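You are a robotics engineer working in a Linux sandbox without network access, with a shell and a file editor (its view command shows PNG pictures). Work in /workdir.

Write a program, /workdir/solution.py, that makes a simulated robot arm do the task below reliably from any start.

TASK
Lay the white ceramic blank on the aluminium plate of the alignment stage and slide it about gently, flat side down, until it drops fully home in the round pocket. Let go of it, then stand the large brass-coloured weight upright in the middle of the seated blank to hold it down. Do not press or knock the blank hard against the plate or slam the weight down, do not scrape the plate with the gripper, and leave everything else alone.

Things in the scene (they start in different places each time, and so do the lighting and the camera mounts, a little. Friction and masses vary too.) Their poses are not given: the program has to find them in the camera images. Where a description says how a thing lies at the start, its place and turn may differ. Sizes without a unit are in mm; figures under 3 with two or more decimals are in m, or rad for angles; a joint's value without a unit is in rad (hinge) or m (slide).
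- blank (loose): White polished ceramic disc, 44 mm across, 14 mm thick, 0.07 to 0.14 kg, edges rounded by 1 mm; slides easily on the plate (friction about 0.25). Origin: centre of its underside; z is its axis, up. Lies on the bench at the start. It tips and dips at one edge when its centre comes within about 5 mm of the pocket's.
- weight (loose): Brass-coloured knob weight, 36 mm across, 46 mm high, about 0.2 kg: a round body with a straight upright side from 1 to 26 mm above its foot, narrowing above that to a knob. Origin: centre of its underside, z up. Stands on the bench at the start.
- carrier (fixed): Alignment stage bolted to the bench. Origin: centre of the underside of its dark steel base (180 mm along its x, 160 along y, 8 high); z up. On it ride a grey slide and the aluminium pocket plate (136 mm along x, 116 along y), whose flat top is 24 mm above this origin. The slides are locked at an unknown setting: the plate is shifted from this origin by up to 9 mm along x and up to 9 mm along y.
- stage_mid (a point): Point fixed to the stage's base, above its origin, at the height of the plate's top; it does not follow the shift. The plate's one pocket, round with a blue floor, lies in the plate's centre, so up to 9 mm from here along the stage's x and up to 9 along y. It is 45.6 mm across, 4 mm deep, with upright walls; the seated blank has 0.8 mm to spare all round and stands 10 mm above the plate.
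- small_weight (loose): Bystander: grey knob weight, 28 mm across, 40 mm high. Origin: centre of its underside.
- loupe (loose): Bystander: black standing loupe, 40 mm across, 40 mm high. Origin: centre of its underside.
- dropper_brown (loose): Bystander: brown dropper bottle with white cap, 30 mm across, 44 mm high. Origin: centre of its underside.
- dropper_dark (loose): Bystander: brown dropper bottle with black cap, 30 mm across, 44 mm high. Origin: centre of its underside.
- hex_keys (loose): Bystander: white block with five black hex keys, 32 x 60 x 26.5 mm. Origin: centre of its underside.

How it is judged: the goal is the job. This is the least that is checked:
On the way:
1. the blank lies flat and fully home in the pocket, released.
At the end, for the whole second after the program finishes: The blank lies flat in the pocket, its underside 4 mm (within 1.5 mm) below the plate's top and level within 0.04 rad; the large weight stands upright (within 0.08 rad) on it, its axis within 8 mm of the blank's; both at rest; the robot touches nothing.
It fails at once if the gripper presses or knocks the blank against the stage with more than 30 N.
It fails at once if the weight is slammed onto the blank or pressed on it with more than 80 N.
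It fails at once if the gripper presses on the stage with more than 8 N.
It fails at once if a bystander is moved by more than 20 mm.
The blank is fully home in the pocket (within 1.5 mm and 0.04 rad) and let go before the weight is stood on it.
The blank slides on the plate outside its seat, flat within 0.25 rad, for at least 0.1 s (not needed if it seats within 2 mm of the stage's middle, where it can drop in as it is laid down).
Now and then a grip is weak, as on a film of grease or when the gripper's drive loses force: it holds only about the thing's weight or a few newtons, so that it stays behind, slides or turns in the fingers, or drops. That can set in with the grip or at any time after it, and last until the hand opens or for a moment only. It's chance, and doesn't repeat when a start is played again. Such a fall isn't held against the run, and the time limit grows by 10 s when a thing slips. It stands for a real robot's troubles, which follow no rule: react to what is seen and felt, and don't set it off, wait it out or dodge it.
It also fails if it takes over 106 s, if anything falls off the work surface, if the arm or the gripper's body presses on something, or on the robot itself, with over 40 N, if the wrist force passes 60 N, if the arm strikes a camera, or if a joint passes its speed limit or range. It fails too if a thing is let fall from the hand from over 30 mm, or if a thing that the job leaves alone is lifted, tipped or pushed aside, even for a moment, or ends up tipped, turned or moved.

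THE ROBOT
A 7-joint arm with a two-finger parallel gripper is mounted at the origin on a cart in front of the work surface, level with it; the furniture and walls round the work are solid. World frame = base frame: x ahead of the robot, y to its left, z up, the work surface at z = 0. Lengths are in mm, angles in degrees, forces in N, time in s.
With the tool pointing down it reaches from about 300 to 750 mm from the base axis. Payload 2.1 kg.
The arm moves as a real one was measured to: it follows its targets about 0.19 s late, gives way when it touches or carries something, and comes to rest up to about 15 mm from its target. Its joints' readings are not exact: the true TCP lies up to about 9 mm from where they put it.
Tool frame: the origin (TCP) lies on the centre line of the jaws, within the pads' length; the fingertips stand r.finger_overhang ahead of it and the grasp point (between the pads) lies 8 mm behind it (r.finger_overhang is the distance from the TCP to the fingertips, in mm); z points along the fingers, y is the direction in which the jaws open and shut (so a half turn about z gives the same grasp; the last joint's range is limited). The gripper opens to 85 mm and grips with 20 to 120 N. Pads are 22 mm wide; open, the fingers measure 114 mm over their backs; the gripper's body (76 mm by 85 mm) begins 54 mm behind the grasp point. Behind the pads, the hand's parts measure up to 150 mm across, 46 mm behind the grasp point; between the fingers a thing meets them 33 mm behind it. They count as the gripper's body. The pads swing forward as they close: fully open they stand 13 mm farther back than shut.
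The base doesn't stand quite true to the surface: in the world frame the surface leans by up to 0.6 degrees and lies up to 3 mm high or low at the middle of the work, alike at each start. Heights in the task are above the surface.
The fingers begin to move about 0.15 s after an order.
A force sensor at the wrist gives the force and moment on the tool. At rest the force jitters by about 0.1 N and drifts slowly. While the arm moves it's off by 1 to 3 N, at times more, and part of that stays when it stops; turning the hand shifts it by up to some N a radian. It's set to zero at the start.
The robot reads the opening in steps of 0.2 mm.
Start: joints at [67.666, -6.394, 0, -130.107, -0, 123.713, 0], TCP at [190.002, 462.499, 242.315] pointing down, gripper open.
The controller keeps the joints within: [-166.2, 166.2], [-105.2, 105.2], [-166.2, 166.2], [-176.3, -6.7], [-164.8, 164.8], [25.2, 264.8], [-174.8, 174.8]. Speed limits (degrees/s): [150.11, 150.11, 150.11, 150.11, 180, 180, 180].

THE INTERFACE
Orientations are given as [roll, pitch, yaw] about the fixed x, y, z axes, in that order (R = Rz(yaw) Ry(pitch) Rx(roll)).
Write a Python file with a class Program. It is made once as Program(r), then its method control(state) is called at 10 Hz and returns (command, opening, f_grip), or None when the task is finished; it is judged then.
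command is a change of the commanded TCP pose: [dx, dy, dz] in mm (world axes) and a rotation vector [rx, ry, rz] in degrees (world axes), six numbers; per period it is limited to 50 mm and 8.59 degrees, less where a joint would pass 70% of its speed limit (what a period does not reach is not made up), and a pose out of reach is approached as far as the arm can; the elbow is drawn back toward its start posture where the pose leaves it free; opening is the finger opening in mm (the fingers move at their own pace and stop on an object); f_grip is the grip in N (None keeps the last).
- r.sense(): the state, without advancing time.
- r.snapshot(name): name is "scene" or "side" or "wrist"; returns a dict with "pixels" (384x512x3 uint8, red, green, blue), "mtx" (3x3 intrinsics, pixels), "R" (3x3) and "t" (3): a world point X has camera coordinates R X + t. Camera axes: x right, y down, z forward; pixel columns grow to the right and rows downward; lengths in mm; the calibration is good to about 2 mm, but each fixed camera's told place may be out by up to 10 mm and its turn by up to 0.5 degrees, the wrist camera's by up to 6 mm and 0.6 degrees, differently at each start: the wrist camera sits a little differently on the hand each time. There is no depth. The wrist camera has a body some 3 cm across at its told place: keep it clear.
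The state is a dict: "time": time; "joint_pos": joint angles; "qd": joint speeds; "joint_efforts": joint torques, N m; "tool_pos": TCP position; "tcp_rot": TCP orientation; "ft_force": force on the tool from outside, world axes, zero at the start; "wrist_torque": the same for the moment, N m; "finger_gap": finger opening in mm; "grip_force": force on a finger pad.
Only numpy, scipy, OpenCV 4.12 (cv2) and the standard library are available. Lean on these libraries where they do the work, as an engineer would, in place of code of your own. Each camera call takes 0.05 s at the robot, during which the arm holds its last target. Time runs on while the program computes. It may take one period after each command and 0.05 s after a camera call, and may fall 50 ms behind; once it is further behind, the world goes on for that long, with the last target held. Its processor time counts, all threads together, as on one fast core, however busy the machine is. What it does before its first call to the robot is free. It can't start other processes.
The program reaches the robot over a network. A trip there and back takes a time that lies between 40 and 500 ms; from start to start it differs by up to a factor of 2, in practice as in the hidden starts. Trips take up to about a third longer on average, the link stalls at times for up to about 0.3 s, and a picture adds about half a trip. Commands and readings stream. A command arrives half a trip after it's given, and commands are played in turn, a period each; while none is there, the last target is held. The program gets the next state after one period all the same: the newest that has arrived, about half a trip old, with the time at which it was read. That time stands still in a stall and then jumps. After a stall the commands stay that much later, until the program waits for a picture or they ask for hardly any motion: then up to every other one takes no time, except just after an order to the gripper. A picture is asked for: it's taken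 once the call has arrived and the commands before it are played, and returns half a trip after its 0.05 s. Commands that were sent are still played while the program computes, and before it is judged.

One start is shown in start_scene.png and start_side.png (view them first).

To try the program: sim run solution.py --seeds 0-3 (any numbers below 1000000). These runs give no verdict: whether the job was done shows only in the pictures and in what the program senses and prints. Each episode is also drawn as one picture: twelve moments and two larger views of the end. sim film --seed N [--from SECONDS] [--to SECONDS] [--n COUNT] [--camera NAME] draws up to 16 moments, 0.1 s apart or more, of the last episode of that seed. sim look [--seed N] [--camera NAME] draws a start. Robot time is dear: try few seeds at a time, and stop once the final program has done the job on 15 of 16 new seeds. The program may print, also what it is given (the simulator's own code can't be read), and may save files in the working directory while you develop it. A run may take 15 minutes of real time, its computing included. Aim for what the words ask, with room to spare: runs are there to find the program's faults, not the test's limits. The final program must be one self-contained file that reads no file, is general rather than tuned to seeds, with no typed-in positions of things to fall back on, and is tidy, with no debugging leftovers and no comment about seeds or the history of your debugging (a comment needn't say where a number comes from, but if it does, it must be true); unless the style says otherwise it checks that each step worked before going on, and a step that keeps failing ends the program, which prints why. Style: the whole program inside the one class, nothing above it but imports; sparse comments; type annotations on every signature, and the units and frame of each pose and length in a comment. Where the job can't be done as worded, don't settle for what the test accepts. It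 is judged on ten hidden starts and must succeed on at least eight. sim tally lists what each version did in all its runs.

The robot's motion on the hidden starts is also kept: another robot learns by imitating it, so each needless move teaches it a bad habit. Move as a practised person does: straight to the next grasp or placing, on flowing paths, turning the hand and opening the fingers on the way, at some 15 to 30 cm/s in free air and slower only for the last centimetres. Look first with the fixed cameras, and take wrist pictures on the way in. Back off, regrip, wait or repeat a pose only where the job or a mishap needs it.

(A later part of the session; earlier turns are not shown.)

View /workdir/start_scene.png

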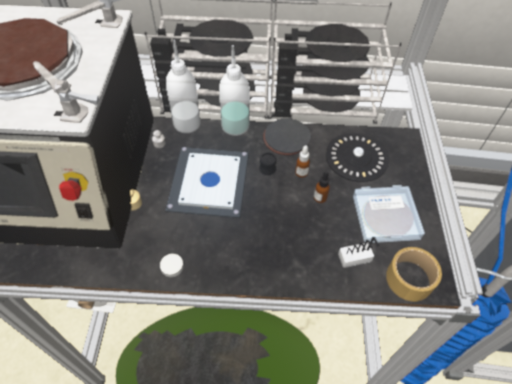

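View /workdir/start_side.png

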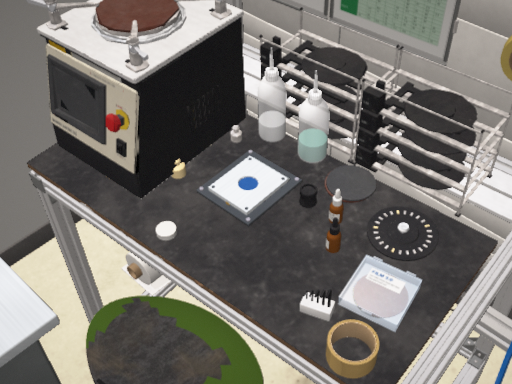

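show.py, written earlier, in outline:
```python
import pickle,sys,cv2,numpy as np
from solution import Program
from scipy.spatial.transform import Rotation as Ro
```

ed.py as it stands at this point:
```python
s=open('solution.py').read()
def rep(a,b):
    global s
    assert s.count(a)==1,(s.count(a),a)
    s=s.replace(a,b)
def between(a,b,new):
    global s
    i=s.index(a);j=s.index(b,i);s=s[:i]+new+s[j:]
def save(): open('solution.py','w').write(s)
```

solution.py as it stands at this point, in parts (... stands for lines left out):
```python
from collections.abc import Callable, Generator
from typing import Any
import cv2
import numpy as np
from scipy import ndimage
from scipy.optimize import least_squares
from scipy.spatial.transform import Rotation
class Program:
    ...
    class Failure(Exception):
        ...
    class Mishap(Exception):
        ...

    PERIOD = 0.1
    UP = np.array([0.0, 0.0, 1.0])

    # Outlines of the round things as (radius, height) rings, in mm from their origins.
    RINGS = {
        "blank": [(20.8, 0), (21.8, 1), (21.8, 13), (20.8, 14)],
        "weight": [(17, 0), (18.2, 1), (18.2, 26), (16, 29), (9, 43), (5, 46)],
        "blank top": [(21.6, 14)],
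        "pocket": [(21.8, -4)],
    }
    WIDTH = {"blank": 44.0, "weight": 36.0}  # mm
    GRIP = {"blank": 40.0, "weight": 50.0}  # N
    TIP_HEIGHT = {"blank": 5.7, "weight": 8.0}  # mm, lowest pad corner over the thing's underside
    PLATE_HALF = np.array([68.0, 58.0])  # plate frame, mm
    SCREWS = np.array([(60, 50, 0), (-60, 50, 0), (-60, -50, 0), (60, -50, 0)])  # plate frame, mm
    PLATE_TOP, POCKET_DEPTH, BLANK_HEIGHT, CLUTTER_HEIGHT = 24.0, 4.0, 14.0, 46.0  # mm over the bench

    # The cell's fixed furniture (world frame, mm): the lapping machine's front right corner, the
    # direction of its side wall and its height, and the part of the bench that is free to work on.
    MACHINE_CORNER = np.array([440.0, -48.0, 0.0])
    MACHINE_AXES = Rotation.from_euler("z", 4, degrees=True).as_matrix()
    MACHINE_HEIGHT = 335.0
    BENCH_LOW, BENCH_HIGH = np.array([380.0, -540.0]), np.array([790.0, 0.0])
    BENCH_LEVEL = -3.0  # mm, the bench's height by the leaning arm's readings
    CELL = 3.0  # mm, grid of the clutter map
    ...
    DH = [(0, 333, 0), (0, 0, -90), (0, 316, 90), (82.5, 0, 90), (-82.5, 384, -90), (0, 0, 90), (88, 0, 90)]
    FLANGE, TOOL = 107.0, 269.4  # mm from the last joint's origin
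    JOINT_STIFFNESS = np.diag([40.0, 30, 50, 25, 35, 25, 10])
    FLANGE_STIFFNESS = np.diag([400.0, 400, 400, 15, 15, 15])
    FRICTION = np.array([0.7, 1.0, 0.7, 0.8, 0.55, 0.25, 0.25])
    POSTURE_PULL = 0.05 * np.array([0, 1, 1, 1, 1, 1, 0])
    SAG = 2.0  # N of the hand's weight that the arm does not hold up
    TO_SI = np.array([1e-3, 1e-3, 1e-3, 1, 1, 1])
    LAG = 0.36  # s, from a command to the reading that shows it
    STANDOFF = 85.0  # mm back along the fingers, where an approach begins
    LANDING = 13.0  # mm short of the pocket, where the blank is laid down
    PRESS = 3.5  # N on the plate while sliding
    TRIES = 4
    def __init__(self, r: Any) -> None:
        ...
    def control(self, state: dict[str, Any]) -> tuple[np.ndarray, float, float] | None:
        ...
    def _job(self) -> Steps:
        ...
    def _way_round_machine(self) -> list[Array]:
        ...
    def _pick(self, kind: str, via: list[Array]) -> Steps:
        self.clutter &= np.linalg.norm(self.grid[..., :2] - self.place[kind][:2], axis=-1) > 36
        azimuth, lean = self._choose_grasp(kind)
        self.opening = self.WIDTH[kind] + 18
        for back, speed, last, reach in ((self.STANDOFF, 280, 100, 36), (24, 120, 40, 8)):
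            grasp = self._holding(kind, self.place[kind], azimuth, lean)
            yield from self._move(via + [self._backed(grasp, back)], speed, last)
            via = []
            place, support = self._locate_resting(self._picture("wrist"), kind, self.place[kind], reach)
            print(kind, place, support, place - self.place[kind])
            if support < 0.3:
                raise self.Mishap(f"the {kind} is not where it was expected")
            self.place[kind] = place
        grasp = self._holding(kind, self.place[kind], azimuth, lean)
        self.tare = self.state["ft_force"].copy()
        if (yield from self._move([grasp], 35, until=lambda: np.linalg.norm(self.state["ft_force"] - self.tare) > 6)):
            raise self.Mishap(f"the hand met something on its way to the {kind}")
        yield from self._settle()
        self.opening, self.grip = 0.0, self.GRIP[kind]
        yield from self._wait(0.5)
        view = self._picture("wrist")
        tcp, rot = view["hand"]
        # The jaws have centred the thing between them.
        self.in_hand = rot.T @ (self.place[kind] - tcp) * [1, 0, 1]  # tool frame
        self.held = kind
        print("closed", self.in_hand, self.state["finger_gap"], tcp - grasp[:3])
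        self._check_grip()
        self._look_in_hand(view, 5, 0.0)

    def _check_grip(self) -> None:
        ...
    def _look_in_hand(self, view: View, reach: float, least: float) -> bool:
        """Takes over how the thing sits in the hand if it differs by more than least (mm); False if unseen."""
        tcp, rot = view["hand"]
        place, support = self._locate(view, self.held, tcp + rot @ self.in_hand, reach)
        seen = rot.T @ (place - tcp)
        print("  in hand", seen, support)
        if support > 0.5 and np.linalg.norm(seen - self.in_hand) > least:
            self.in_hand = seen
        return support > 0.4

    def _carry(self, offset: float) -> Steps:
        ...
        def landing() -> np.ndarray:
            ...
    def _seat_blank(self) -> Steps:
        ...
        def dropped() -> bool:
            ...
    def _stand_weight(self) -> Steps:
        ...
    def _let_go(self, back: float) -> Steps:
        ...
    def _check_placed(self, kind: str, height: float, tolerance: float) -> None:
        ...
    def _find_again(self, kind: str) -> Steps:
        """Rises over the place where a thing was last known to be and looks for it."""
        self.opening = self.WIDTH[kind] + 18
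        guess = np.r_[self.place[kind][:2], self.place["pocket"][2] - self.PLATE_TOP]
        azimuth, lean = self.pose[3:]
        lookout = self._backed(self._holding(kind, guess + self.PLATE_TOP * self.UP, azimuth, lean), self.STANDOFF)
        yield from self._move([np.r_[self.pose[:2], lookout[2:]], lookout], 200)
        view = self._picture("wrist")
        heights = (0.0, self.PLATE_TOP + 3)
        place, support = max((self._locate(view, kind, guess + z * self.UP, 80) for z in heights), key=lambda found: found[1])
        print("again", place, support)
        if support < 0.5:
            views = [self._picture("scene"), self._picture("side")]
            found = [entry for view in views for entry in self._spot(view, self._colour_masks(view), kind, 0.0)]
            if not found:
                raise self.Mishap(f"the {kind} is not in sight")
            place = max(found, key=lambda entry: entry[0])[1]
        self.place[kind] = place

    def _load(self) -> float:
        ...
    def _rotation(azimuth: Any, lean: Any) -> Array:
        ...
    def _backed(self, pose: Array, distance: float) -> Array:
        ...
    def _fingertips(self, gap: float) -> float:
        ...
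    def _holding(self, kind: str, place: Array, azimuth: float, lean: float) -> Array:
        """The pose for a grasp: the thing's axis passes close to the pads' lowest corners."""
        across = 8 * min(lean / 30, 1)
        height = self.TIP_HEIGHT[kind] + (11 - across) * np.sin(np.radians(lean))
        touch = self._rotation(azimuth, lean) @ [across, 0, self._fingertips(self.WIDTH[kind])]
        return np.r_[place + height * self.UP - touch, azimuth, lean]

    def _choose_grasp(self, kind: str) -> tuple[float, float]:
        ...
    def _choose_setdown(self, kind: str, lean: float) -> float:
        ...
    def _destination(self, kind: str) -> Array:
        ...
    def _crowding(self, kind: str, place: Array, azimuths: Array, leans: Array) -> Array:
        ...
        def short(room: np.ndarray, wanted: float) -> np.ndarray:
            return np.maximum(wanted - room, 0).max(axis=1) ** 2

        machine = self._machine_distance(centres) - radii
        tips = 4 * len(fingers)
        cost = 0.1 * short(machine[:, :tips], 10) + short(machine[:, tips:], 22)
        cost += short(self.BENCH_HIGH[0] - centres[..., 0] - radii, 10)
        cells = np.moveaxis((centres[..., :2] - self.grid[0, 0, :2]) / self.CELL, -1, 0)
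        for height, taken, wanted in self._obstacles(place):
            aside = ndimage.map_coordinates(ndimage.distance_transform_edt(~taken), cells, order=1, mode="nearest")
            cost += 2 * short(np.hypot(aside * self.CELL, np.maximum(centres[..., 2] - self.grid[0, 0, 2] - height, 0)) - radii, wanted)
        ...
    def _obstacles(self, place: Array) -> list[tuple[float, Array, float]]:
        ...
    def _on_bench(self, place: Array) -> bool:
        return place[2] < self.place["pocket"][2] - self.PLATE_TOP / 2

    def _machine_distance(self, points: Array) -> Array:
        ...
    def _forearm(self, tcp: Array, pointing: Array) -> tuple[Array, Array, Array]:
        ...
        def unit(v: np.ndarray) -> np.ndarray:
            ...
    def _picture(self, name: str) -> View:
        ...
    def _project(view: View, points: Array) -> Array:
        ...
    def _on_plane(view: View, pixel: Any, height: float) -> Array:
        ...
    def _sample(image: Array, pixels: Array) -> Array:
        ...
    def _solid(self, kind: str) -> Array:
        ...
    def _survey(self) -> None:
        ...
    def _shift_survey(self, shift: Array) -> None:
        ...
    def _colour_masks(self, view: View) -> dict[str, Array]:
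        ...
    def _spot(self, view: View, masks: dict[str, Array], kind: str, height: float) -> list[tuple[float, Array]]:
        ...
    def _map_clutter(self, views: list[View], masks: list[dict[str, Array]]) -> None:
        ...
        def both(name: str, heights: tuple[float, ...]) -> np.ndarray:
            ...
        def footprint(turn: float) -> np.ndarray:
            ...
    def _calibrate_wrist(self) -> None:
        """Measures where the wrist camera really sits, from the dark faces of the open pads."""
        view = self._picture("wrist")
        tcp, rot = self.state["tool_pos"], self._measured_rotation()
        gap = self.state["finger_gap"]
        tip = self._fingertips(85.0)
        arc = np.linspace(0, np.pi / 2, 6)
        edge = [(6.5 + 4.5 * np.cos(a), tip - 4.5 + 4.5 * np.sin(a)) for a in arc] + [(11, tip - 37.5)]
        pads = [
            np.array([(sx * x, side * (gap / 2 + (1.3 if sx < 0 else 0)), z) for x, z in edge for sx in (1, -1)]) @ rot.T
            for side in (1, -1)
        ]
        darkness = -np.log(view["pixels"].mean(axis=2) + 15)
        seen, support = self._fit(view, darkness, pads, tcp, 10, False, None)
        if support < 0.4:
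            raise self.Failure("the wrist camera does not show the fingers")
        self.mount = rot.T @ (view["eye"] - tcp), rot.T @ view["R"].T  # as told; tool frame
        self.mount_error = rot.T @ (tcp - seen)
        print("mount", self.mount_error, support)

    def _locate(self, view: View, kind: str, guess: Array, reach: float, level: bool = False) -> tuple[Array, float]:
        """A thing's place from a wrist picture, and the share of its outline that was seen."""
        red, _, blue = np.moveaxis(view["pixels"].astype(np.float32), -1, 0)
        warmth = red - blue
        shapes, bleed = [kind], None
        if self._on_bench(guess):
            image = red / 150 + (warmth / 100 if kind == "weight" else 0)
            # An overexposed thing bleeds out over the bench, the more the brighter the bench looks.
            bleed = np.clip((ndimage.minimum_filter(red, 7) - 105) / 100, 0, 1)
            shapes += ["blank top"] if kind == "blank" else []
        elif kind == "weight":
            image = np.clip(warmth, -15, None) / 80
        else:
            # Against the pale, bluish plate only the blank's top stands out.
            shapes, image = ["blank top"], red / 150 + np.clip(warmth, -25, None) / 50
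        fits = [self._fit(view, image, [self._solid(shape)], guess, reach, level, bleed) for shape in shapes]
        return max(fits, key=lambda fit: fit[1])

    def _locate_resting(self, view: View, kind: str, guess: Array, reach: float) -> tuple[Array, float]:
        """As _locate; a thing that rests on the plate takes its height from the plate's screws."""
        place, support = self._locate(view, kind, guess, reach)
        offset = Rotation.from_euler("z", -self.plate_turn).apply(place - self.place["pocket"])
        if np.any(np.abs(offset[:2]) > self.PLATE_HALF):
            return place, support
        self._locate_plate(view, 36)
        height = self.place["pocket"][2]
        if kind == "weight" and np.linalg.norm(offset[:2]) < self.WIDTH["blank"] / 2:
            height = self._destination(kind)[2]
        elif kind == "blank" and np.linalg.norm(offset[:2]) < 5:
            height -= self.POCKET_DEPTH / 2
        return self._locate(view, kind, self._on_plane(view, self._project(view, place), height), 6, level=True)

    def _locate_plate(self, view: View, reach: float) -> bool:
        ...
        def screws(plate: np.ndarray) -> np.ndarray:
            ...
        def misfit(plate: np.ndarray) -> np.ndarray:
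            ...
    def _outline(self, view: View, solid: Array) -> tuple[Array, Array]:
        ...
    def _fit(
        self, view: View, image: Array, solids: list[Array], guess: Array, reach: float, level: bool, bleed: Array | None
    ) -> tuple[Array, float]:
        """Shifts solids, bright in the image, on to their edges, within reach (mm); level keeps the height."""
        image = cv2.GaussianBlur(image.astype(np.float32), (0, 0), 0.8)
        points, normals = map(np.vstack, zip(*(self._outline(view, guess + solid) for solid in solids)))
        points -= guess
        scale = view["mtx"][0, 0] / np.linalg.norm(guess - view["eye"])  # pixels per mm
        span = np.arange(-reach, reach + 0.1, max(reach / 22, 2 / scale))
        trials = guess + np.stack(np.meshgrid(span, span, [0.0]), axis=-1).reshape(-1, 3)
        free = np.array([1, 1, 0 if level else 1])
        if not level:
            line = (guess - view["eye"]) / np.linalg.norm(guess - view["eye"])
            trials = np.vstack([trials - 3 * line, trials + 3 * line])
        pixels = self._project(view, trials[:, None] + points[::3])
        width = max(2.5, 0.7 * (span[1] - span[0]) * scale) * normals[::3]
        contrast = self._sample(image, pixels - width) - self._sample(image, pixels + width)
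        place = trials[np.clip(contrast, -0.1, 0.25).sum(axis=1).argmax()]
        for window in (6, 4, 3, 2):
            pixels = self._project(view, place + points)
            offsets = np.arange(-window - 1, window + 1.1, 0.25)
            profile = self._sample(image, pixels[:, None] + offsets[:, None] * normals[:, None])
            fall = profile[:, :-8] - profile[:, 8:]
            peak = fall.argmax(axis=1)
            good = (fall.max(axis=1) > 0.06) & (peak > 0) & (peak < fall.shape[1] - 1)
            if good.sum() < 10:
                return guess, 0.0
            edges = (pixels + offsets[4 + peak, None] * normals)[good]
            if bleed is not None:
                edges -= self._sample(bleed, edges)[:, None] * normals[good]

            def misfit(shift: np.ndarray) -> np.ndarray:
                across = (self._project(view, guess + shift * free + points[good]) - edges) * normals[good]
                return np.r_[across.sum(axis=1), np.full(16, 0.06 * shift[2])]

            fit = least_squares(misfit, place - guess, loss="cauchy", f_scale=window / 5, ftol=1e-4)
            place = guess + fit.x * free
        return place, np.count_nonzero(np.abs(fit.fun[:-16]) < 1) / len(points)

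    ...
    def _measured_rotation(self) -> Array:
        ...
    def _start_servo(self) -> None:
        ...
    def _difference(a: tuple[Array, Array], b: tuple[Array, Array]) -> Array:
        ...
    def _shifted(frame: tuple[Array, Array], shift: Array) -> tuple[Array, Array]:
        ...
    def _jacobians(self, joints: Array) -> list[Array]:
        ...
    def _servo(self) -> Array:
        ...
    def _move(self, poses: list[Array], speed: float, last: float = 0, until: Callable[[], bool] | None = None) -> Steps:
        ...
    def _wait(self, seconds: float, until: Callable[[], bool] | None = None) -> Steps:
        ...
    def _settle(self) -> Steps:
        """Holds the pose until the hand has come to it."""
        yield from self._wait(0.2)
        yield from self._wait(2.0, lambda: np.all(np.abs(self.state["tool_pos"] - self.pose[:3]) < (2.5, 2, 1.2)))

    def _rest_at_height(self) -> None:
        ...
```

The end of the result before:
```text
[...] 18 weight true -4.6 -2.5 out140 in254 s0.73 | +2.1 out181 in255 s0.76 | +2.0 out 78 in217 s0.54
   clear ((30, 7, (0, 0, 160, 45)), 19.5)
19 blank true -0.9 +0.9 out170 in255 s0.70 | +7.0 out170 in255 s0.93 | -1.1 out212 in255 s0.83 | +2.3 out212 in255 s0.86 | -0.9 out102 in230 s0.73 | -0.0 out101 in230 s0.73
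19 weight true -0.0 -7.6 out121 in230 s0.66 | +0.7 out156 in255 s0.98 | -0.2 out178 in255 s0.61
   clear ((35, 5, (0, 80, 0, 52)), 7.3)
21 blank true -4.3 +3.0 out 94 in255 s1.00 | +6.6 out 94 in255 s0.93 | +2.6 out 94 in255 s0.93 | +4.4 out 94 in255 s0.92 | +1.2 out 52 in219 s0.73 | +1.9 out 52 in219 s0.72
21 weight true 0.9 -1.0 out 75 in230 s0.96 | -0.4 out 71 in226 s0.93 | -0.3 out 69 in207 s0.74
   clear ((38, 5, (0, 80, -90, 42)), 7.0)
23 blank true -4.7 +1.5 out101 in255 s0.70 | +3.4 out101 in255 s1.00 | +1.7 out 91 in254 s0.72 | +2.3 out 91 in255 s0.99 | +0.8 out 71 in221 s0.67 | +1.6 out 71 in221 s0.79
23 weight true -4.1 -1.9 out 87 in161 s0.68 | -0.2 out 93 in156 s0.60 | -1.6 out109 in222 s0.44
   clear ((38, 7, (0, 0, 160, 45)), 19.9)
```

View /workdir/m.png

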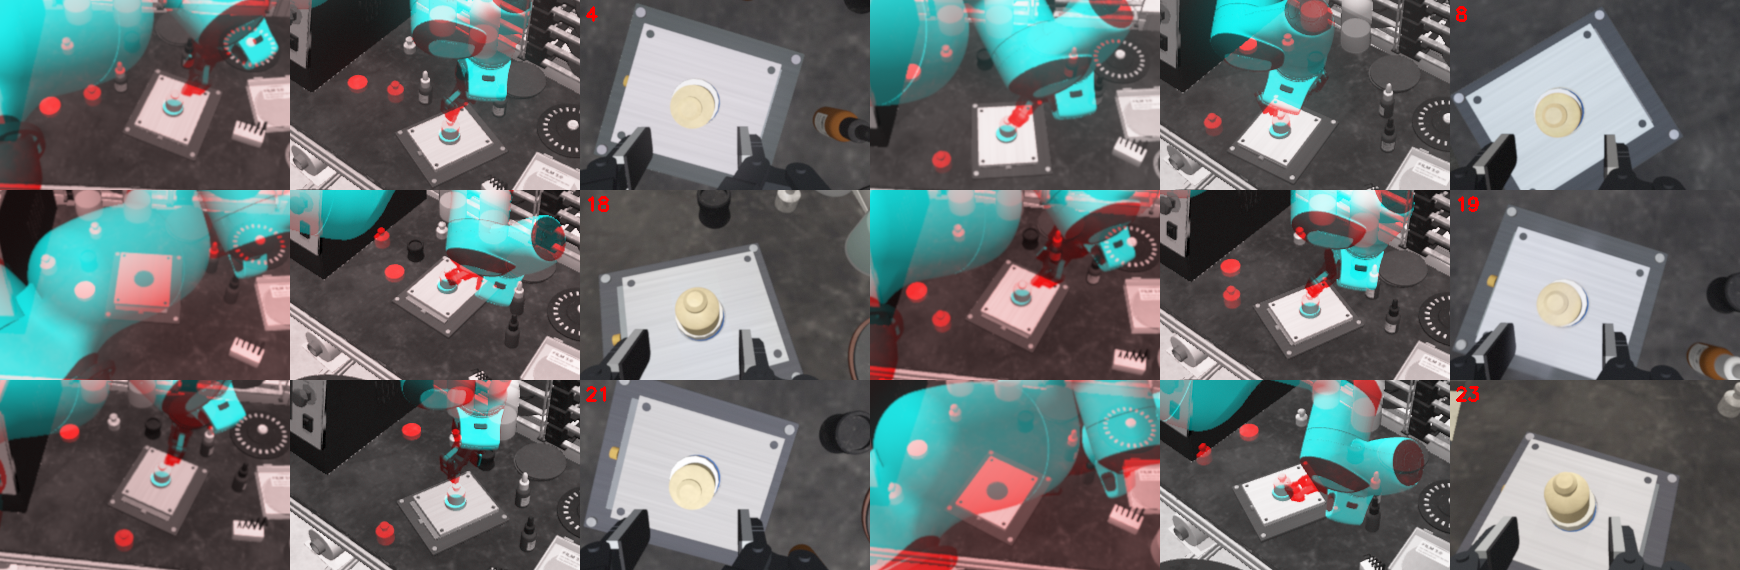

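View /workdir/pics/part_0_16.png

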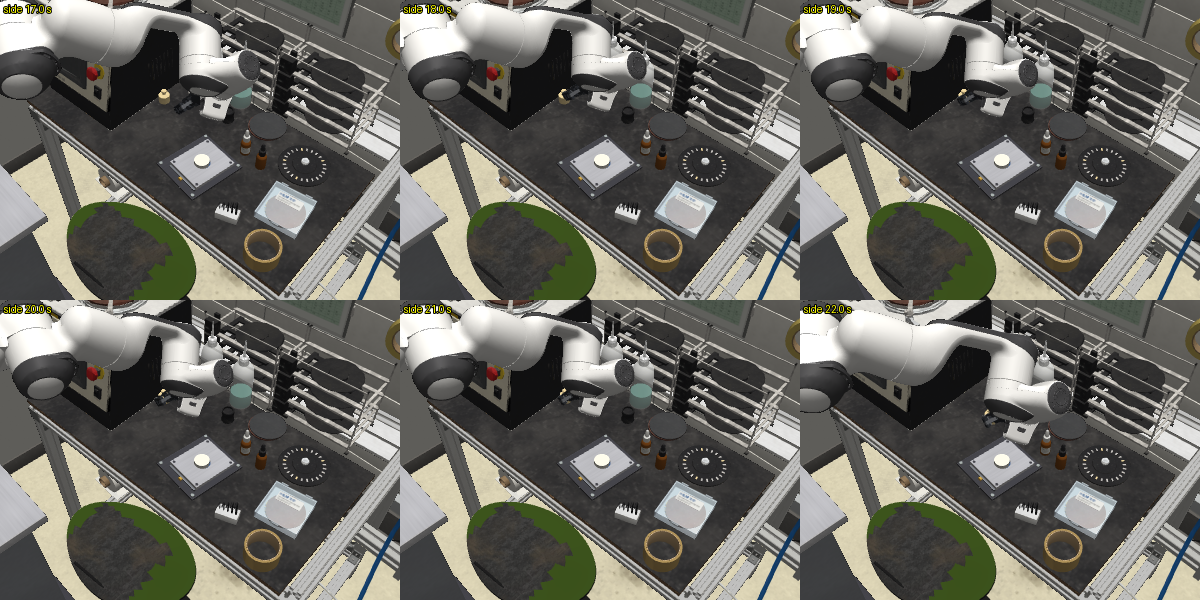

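```bash
cd /workdir; cat > b2.py <<'E'
from show import *
from scipy import ndimage
T={0:-.3,3:-3.3,7:-4.6,17:-.4,13:-3.7,16:-1.7,6:-2,1:-4.1,4:-4.2,8:-4.1,18:-.6,19:-.9,21:-4.3,23:-4.7}
rows=[]
for s,true in T.items():
    L=load(s);p=Program(None);k=0;seen=None
    for x in L:
        if x[0]=='pic': v=x[2]
        if x[0]=='fit' and 'hand' in v and v is not seen and k<3:
            seen=v;k+=1;g=x[3][0].copy();g[2]=true
            r=v['pixels'][...,0].astype('f4')
            g=p._on_plane(v,p._project(v,x[3][0]+[0,0,14]),true+14)-[0,0,14]
            o=[p._fit(v,r/150,[p._solid(sh)],g,5,False,None) for sh in('blank','blank top')]
            px=p._project(v,g+[0,0,14]);pts,n=p._outline(v,g+p._solid('blank'));q=p._project(v,pts)
            d=np.linalg.norm(g+[0,0,14]-v['eye']);mmpx=(v['eye'][2]-14)/(375.5*21.8/d)
            fing=np.median(r[350:380,330:400]);pad=np.percentile(r[260:300,60:330],50)
            print(s,k,'sil %+.1f (%.2f) %+.2fpx top %+.1f (%.2f) out %d in %d fing %d med %d d %d'%(o[0][0][2]-true,o[0][1],(o[0][0][2]-true)/mmpx,o[1][0][2]-true,o[1][1],np.median(p._sample(r,q+5*n)),p._sample(r,(px+[0,15])[None])[0],fing,np.median(r),d))
E
python3 b2.py; python3 show.py 4,19
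```

View /workdir/m2.png

```text
0 1 sil +0.2 (1.00) +0.02px top +2.1 (1.00) out 91 in 255 fing 54 med 87 d 254
0 2 sil +0.4 (1.00) +0.10px top +1.2 (1.00) out 90 in 251 fing 54 med 88 d 189
0 3 sil +0.1 (0.82) +0.03px top +0.5 (0.82) out 73 in 221 fing 42 med 71 d 159
3 1 sil +4.5 (1.00) +0.65px top +6.0 (1.00) out 133 in 255 fing 95 med 121 d 241
3 2 sil +1.0 (1.00) +0.23px top +2.2 (1.00) out 94 in 255 fing 65 med 87 d 191
3 3 sil +0.2 (0.77) +0.07px top +0.7 (0.77) out 59 in 229 fing 32 med 53 d 159
7 1 sil +6.3 (0.91) +0.96px top +11.0 (0.81) out 180 in 255 fing 128 med 121 d 238
7 2 sil +1.6 (0.76) +0.35px top +3.6 (1.00) out 110 in 255 fing 75 med 72 d 200
7 3 sil +0.1 (0.64) +0.05px top +1.8 (0.77) out 64 in 217 fing 40 med 35 d 161
17 1 sil +2.4 (1.00) +0.35px top +3.7 (1.00) out 80 in 240 fing 55 med 76 d 238
17 2 sil +1.2 (0.99) +0.29px top +2.5 (1.00) out 78 in 238 fing 54 med 76 d 187
17 3 sil +0.2 (0.66) +0.09px top +1.5 (0.78) out 64 in 216 fing 30 med 66 d 154
13 1 sil +1.1 (0.40) +0.17px top -3.0 (0.43) out 125 in 255 fing 155 med 104 d 239
13 2 sil +1.8 (0.38) +0.45px top -1.8 (0.39) out 127 in 157 fing 158 med 105 d 189
13 3 sil +0.5 (0.32) +0.16px top +1.0 (0.30) out 138 in 167 fing 165 med 118 d 161
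16 1 sil +6.3 (1.00) +0.87px top +7.5 (1.00) out 187 in 255 fing 84 med 134 d 243
16 2 sil +0.8 (1.00) +0.20px top +1.7 (1.00) out 108 in 239 fing 40 med 73 d 188
16 3 sil -0.0 (0.78) -0.01px top +1.2 (0.80) out 85 in 216 fing 32 med 62 d 156
6 1 sil +3.8 (0.98) +0.55px top +8.1 (0.99) out 100 in 255 fing 86 med 106 d 238
6 2 sil +1.7 (0.74) +0.43px top +3.3 (1.00) out 73 in 252 fing 63 med 78 d 186
6 3 sil -6.4 (0.64) -2.44px top +1.8 (0.82) out 58 in 219 fing 29 med 59 d 153
1 1 sil +3.1 (0.61) +0.46px top -1.6 (0.47) out 149 in 255 fing 86 med 72 d 244
1 2 sil +0.9 (0.58) +0.22px top +0.3 (0.41) out 88 in 246 fing 55 med 39 d 194
1 3 sil -12.5 (0.40) -4.17px top -0.3 (0.39) out 44 in 230 fing 44 med 33 d 162
4 1 sil +6.0 (0.98) +0.82px top +8.0 (0.97) out 156 in 255 fing 103 med 102 d 248
4 2 sil +6.9 (0.98) +1.55px top +8.0 (1.00) out 202 in 255 fing 141 med 141 d 193
4 3 sil +1.6 (0.50) +0.19px top +0.4 (0.48) out 135 in 255 fing 155 med 158 d 278
8 1 sil +7.1 (0.60) +1.05px top +3.0 (0.50) out 140 in 255 fing 116 med 72 d 242
8 2 sil +3.2 (0.61) +0.75px top +1.0 (0.47) out 156 in 255 fing 134 med 81 d 194
8 3 sil -2.4 (0.41) -0.78px top +0.5 (0.34) out 131 in 255 fing 132 med 80 d 161
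18 1 sil +0.8 (1.00) +0.12px top +2.4 (1.00) out 92 in 253 fing 43 med 77 d 241
18 2 sil -0.5 (1.00) -0.12px top +0.2 (1.00) out 88 in 251 fing 41 med 78 d 184
18 3 sil -0.4 (0.82) -0.15px top -0.1 (0.80) out 67 in 219 fing 31 med 60 d 156
19 1 sil +7.6 (0.67) +1.11px top +11.0 (0.89) out 170 in 255 fing 90 med 89 d 238
19 2 sil +3.0 (0.83) +0.62px top +6.2 (0.84) out 212 in 255 fing 112 med 110 d 201
19 3 sil -0.8 (0.73) -0.25px top +0.0 (0.73) out 101 in 237 fing 37 med 33 d 163
21 1 sil +2.9 (1.00) +0.44px top +6.6 (0.94) out 94 in 255 fing 86 med 71 d 237
21 2 sil +2.4 (0.93) +0.56px top +4.3 (0.92) out 94 in 255 fing 86 med 63 d 191
21 3 sil +1.1 (0.74) +0.35px top +1.8 (0.71) out 52 in 220 fing 32 med 32 d 161
23 1 sil -4.1 (0.72) -0.65px top +3.8 (1.00) out 101 in 255 fing 70 med 41 d 233
23 2 sil +1.6 (0.74) +0.39px top +2.3 (1.00) out 92 in 255 fing 63 med 35 d 187
23 3 sil +0.7 (0.68) +0.24px top +1.6 (0.80) out 71 in 222 fing 53 med 25 d 157
```

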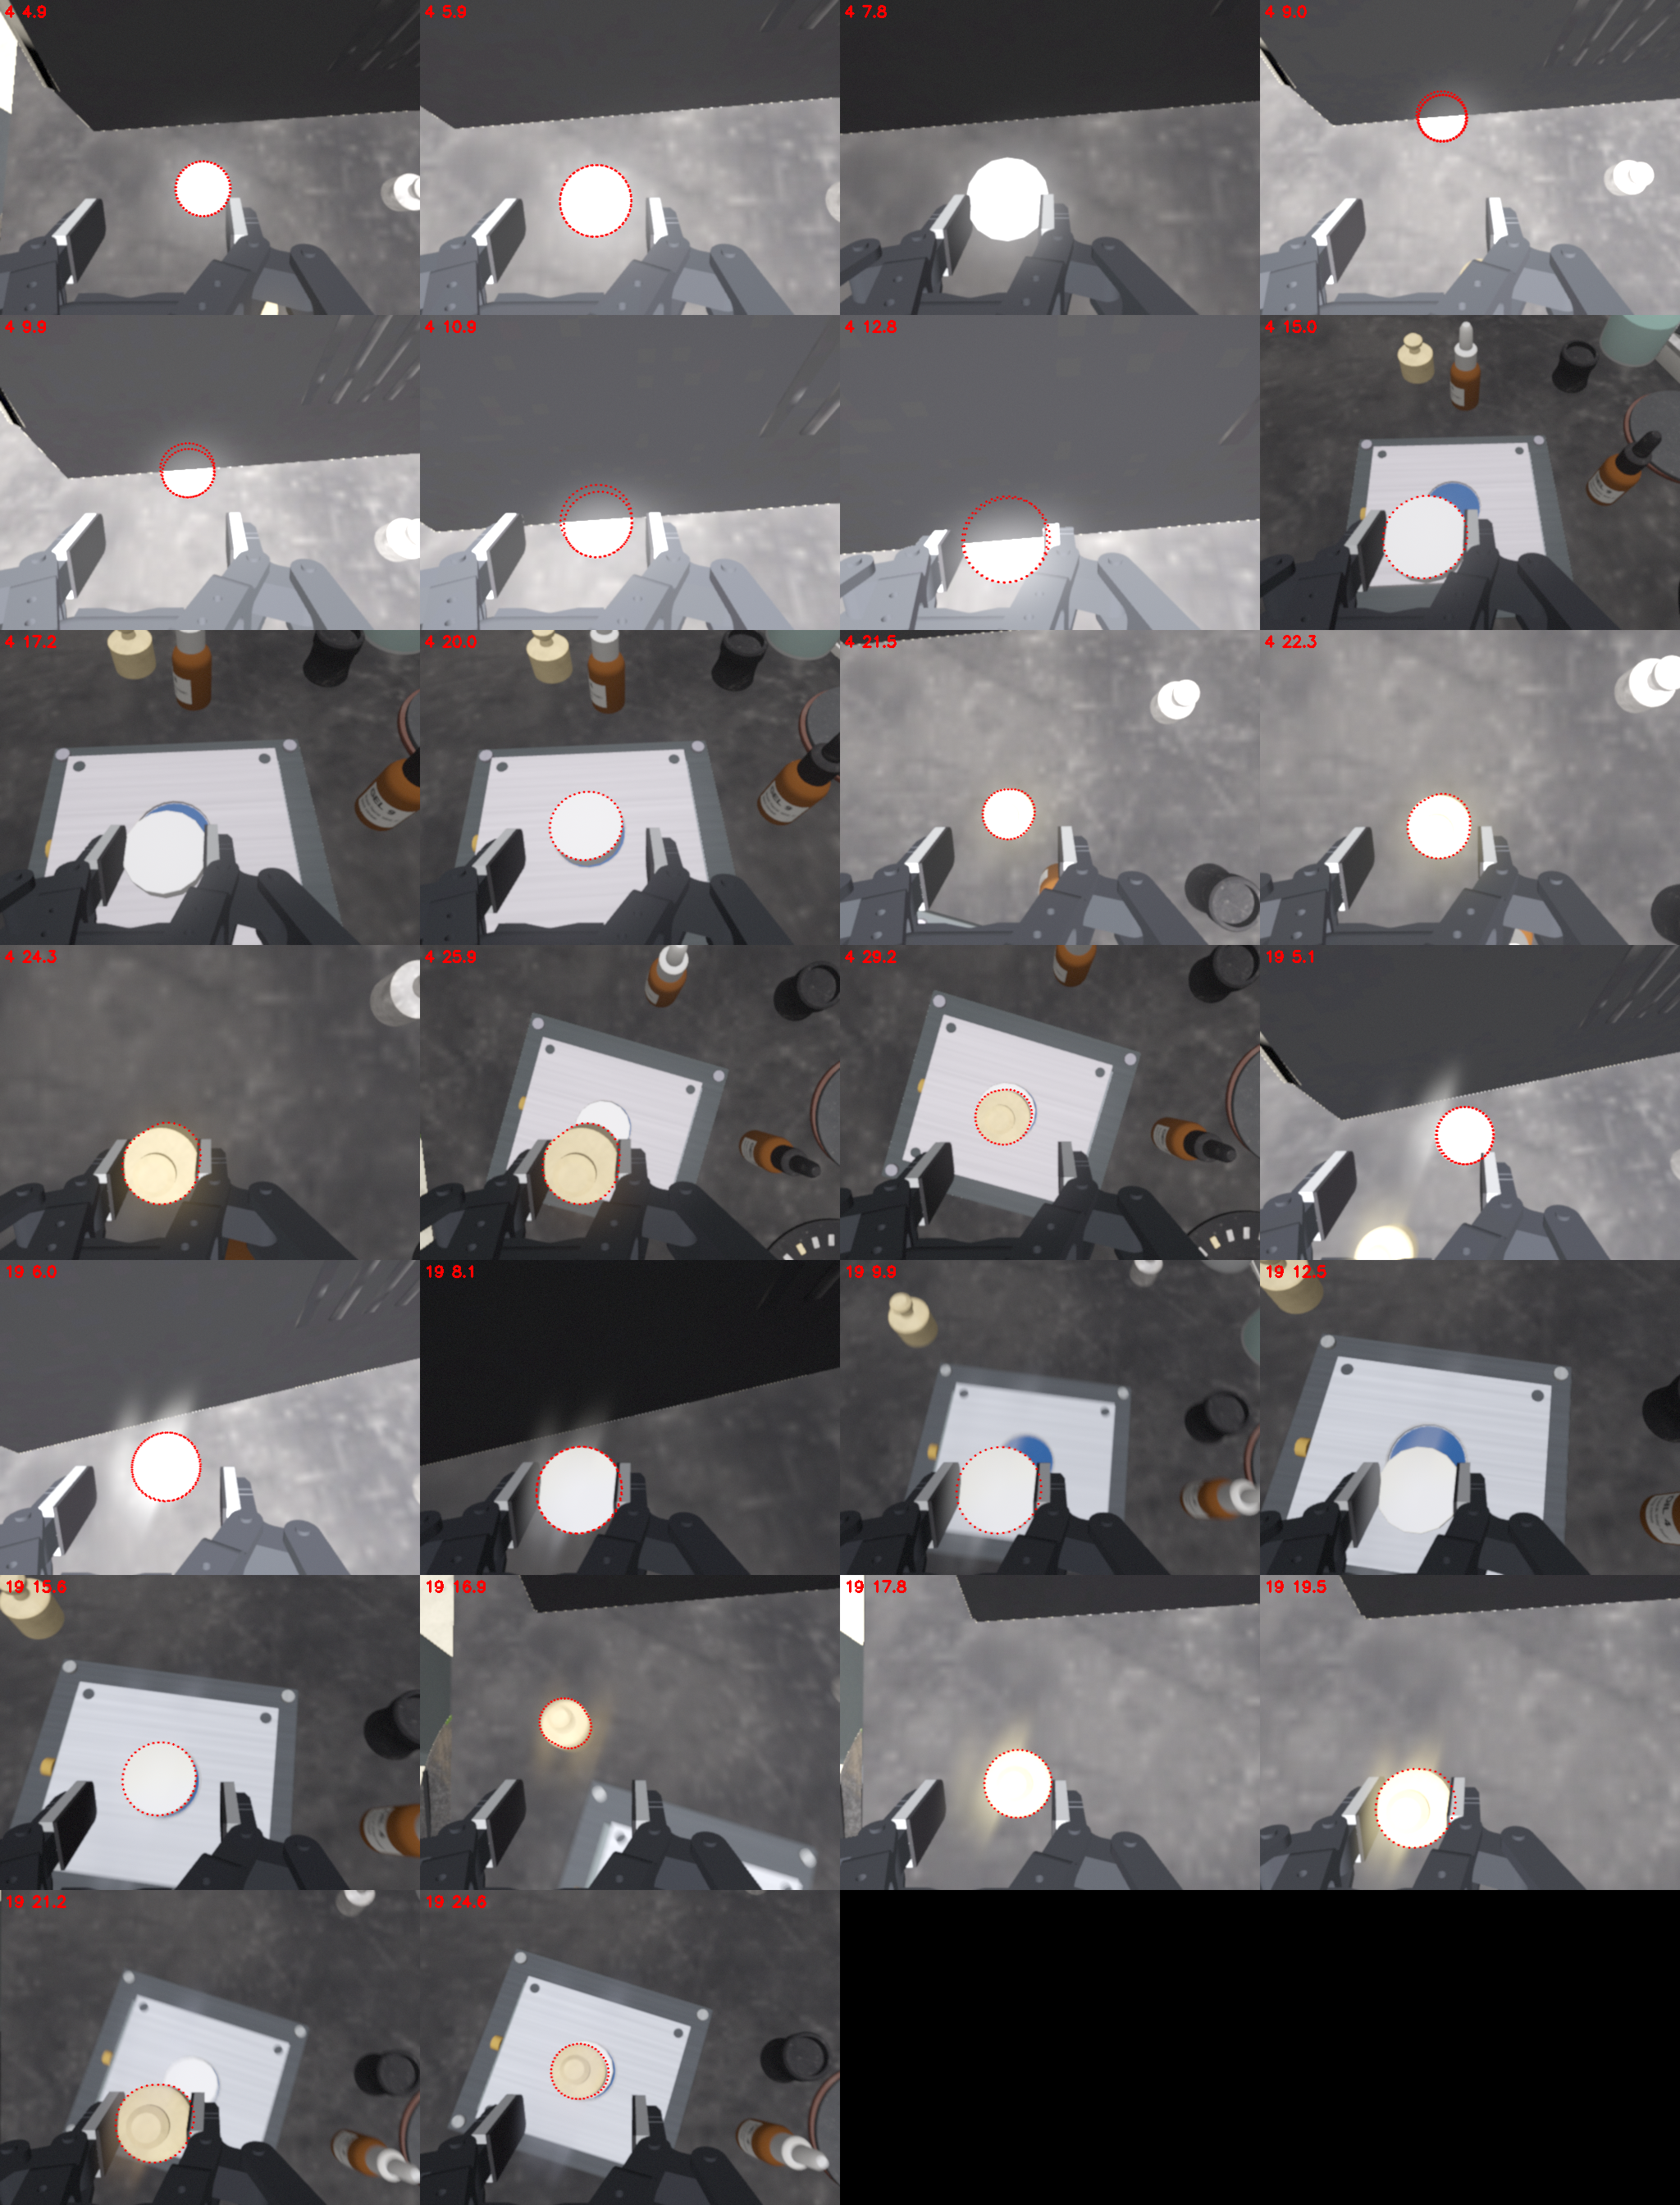

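```bash
cd /workdir; python3 - <<'E'
from ed import *
rep('(18.2, 1), (18.2, 26)','(18, 1), (18, 26)')
rep('[(21.6, 14)]','[(21.8, 14)]')
rep('{"blank": 5.7, "weight": 8.0}','{"blank": 5.6, "weight": 7.5}')
rep("shapes, bleed = [kind], None","shapes, bleed = [kind], 0.0")
between("            # An overexposed","            shapes +=",'''            # An overexposed thing spreads by up to a pixel or so; the dark finger link gauges the exposure.
            bleed = float(np.clip((np.median(red[350:380, 330:400]) - 40) / 90, 0, 1.2))
''')
rep("        return max(fits, key=lambda fit: fit[1])\n","        return fits[-1] if fits[-1][1] > fits[0][1] + 0.08 else fits[0]\n")
rep("level: bool, bleed: Array | None","level: bool, bleed: float")
rep("10, False, None)","10, False, 0.0)")
rep('''            edges = (pixels + offsets[4 + peak, None] * normals)[good]
            if bleed is not None:
                edges -= self._sample(bleed, edges)[:, None] * normals[good]
''','''            edges = (pixels + (offsets[4 + peak, None] - bleed) * normals)[good]
''')
rep("0.06 * shift[2]","0.1 * shift[2]")
rep("np.abs(fit.fun[:-16]) < 1)","np.abs(fit.fun[:-16]) < 1.2)")
rep("across = 8 * min(lean / 30, 1)","across = np.interp(lean, (10, 30, 45), (1.5, 8.5, 11))")
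rep("(24, 120, 40, 8)","(16, 120, 30, 8)")
rep("move([grasp], 35,","move([grasp], 30,")
rep("if support > 0.5 and np.linalg","if support > 0.58 and np.linalg")
rep('''        place, support = self._locate(view, kind, guess, reach)
        offset''','''        if self._on_bench(guess):
            guess = np.r_[guess[:2], self._bench_level()]
        place, support = self._locate(view, kind, guess, reach)
        offset''')
rep('''        return place[2] < self.place["pocket"][2] - self.PLATE_TOP / 2
''','''        return place[2] < self._bench_level() + self.PLATE_TOP / 2

    def _bench_level(self) -> float:
        return self.place["pocket"][2] - self.PLATE_TOP
''')
rep('np.r_[self.place[kind][:2], self.place["pocket"][2] - self.PLATE_TOP]','np.r_[self.place[kind][:2], self._bench_level()]')
rep("self.grid[0, 0, 2] - height","self._bench_level() - height")
rep('''        yield from self._wait(0.2)
        yield from self._wait(2.0, lambda: np.all(np.abs(self.state["tool_pos"] - self.pose[:3]) < (2.5, 2, 1.2)))
''','''        def there() -> bool:
            jaws = self._rotation(self.pose[3], 0.0)
            return np.all(np.abs((self.state["tool_pos"] - self.pose[:3]) @ jaws) < (1.8, 3, 1.1))

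        yield from self._wait(0.2)
        yield from self._wait(2.0, there)
''')
save()
E
cat > b3.py <<'E'
from show import *
T={0:-.3,3:-3.3,7:-4.6,17:-.4,13:-3.7,16:-1.7,6:-2,1:-4.1,4:-4.2,8:-4.1,18:-.6,19:-.9,21:-4.3,23:-4.7}
for s,true in T.items():
    L=load(s);p=Program(None);k=0;seen=None;p.place={'pocket':np.array([0,0,21.])};o=[]
    for x in L:
        if x[0]=='pic': v=x[2]
        if x[0]=='fit' and 'hand' in v and v is not seen and k<3:
            seen=v;k+=1;g=x[2].copy();g[2]=-3 if k<3 else pl[2]
            pl,su=p._locate(v,'blank',g,x[4][0]);o.append('%+.1f (%.2f) y %.1f'%(pl[2]-true,su,pl[1]))
    print(s,o)
E
python3 b3.py; python3 show.py 21 5.5 8.5
```

```text
0 ['-1.1 (1.00) y -130.1', '-0.5 (1.00) y -128.8', '+0.0 (0.83) y -128.5']
3 ['+0.9 (1.00) y -117.6', '-0.1 (1.00) y -116.0', '+0.0 (0.80) y -114.7']
7 ['+0.4 (0.90) y -83.7', '+0.3 (1.00) y -83.1', '+0.4 (0.78) y -81.6']
17 ['+1.1 (1.00) y -171.6', '+0.3 (1.00) y -170.5', '+0.2 (0.79) y -169.8']
13 ['+0.2 (0.39) y -38.3', '-0.0 (0.38) y -37.5', '-0.4 (0.28) y -36.2']
16 ['+2.8 (1.00) y -140.3', '+0.7 (1.00) y -138.7', '+0.0 (0.80) y -138.0']
6 ['+1.8 (0.99) y -254.5', '+0.6 (1.00) y -253.1', '+0.5 (0.84) y -253.5']
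1 ['+0.6 (0.61) y -54.0', '+0.6 (0.58) y -52.9', '-5.0 (0.39) y -48.7']
4 ['+1.4 (0.97) y -105.4', '+2.0 (0.98) y -104.1', '+1.4 (0.44) y -48.2']
8 ['+1.9 (0.62) y -51.6', '+0.1 (0.63) y -49.8', '-4.5 (0.40) y -48.5']
18 ['+0.6 (1.00) y -154.2', '-0.6 (1.00) y -152.8', '-0.5 (0.82) y -153.0']
19 ['+4.9 (0.94) y -83.4', '-0.9 (0.86) y -81.0', '-0.8 (0.73) y -80.4']
21 ['-0.1 (1.00) y -85.8', '+0.4 (0.98) y -84.8', '+1.0 (0.74) y -83.4']
23 ['-0.2 (1.00) y -69.2', '-0.2 (1.00) y -67.7', '-0.1 (0.81) y -66.3']
5.5 [670.  -99.9  39.9 -90.   35. ] [  3.1 -19.9  36. ] [-0.4 -0.2 -0.3] F [-0.8  0.4  0.5] tr [ 0.4 -0.8  0.7] p0.0 g62.1/0
5.6 [669.8 -98.6  37.4 -90.   35. ] [  0.6 -14.1  29.2] [0.3 0.2 0.1] F [0.2 0.6 0.2] tr [ 0.4 -0.8  0.7] p0.0 g62.1/0
pic wrist
5.9 [669.9 -96.5  34.6 -90.   35. ] [-1.5 -2.1  5.7] [0.6 0.6 0.3] F [-0.9  0.1 -0.6] tr [ 0.6 -1.   0.7] p0.0 g62.1/0
6.0 [669.9 -94.4  31.8 -90.   35. ] [-1.6 -2.4  5.3] [0.6 0.7 0.3] F [-0.6  0.1 -0.4] tr [ 0.8 -1.2  0.8] p0.0 g62.1/0
6.1 [669.9 -92.3  29.  -90.   35. ] [-1.5 -4.6  7.9] [0.7 0.6 0.3] F [-0.4  0.1  0.3] tr [ 1.  -1.4  0.7] p0.0 g62.1/0
6.2 [669.9 -90.2  26.2 -90.   35. ] [-1.2 -7.1 10.6] [0.6 0.6 0.3] F [-0.5 -0.2  0.1] tr [ 1.2 -1.4  0.6] p0.0 g62.1/0
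6.3 [669.9 -88.2  23.5 -90.   35. ] [-0.6 -8.5 12.6] [0.5 0.4 0.2] F [-0.4 -0.2  0.2] tr [ 1.2 -1.4  0.4] p0.0 g62.1/0
6.4 [670.  -86.5  21.2 -90.   35. ] [-0.3 -8.5 13. ] [0.4 0.3 0.2] F [-0.6  0.2 -0.3] tr [ 1.3 -1.3  0.2] p0.0 g62.1/0
6.5 [670.  -85.1  19.4 -90.   35. ] [-0.2 -7.4 12. ] [0.3 0.3 0.1] F [ 0.2 -0.3  0.2] tr [ 1.3 -1.3 -0. ] p0.0 g62.1/0
6.6 [670.  -84.1  18.1 -90.   35. ] [-0.2 -6.2 10.6] [0.3 0.2 0.1] F [-0.3  0.  -0.4] tr [ 1.3 -1.4 -0.3] p0.0 g62.1/0
6.7 [670.  -83.6  17.4 -90.   35. ] [-0.3 -4.5  8.4] [0.2 0.2 0.1] F [-0.5 -0.  -0.1] tr [ 1.3 -1.4 -0.5] p0.0 g62.1/0
6.8 [670.  -83.6  17.4 -90.   35. ] [-0.4 -2.6  5.6] [0.1 0.2 0.1] F [-0.3  0.  -0.4] tr [ 1.4 -1.5 -0.7] p0.0 g62.1/0
6.9 [670.  -83.6  17.4 -90.   35. ] [-0.4 -1.2  3.5] [0.1 0.1 0.1] F [-0.1  0.3 -0.3] tr [ 1.4 -1.5 -0.9] p0.0 g62.1/0
7.0 [670.  -83.6  17.4 -90.   35. ] [-0.5 -0.4  2. ] [0.1 0.1 0.1] F [ 0.2  0.4 -0.3] tr [ 1.5 -1.6 -1.1] p0.0 g62.1/0
7.1 [670.  -83.6  17.4 -90.   35. ] [-0.5  0.1  1. ] [0.  0.1 0.1] F [-0.1 -0.  -0.3] tr [ 1.6 -1.6 -1.2] p0.0 g62.1/0
7.2 [670.  -83.6  17.4 -90.   35. ] [-0.4  0.   0.8] [0.  0.1 0. ] F [-0.   0.1 -0.1] tr [ 1.6 -1.6 -1.3] p0.0 g62.1/0
7.3 [670.  -83.6  17.4 -90.   35. ] [-0.4 -0.2  0.8] [0. 0. 0.] F [ 0.  -0.3 -0.1] tr [ 1.7 -1.6 -1.4] p0.0 g62.1/0
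7.4 [670.  -83.6  17.4 -90.   35. ] [-0.3 -0.4  0.9] [0. 0. 0.] F [ 0.1 -0.3  0.1] tr [ 1.7 -1.6 -1.5] p0.0 g62.1/0
7.5 [670.  -83.6  17.4 -90.   35. ] [-0.3 -0.6  1. ] [ 0. -0. -0.] F [-0.1 -0.2  0. ] tr [ 1.8 -1.5 -1.7] p0.0 g45.1/0
pic wrist
7.9 [670.  -85.4  23.1 -90.   35. ] [ 0.1  1.2 -4.2] [ 0.  -0.1 -0. ] F [-0.1 -0.2  0.6] tr [ 1.7 -1.4 -1.9] p0.0 g38.9/40
8.0 [670.  -89.   34.5 -90.   35. ] [  0.1   4.8 -15.7] [ 0.  -0.1 -0. ] F [-0.1 -0.1  0.5] tr [ 1.7 -1.3 -2.1] p0.0 g38.9/40
8.0 [670.  -94.4  51.7 -90.   35. ] [  0.2  10.2 -32.8] [ 0.1 -0.1 -0.1] F [-0.1 -0.2  0.5] tr [ 1.7 -1.3 -2.1] p0.0 g38.9/40
8.2 [ 669.5 -102.7   74.1  -90.    35. ] [  0.4  18.3 -55.1] [ 0. -0. -0.] F [-0.   0.4 -1.1] tr [ 1.7 -1.3 -2. ] p0.0 g38.9/40
8.2 [ 664.8 -120.3   90.9  -90.    35. ] [  5.3  34.8 -70.5] [-0.1 -0.  -0.1] F [-0.   0.3 -1.9] tr [ 1.7 -1.3 -2. ] p0.0 g38.9/40
8.4 [ 657.7 -142.1  100.7  -90.    35. ] [ 14.2  52.5 -72.7] [-0.3 -0.3 -0.3] F [ 0.5 -0.4 -2.7] tr [ 1.7 -1.3 -2. ] p0.0 g38.9/40
8.4 [ 649.7 -165.   106.6  -90.    35. ] [ 22.7  71.1 -66.7] [-0.4 -0.4 -0.4] F [-0.5  0.1 -2.6] tr [ 1.7 -1.3 -2. ] p0.0 g38.9/40
```

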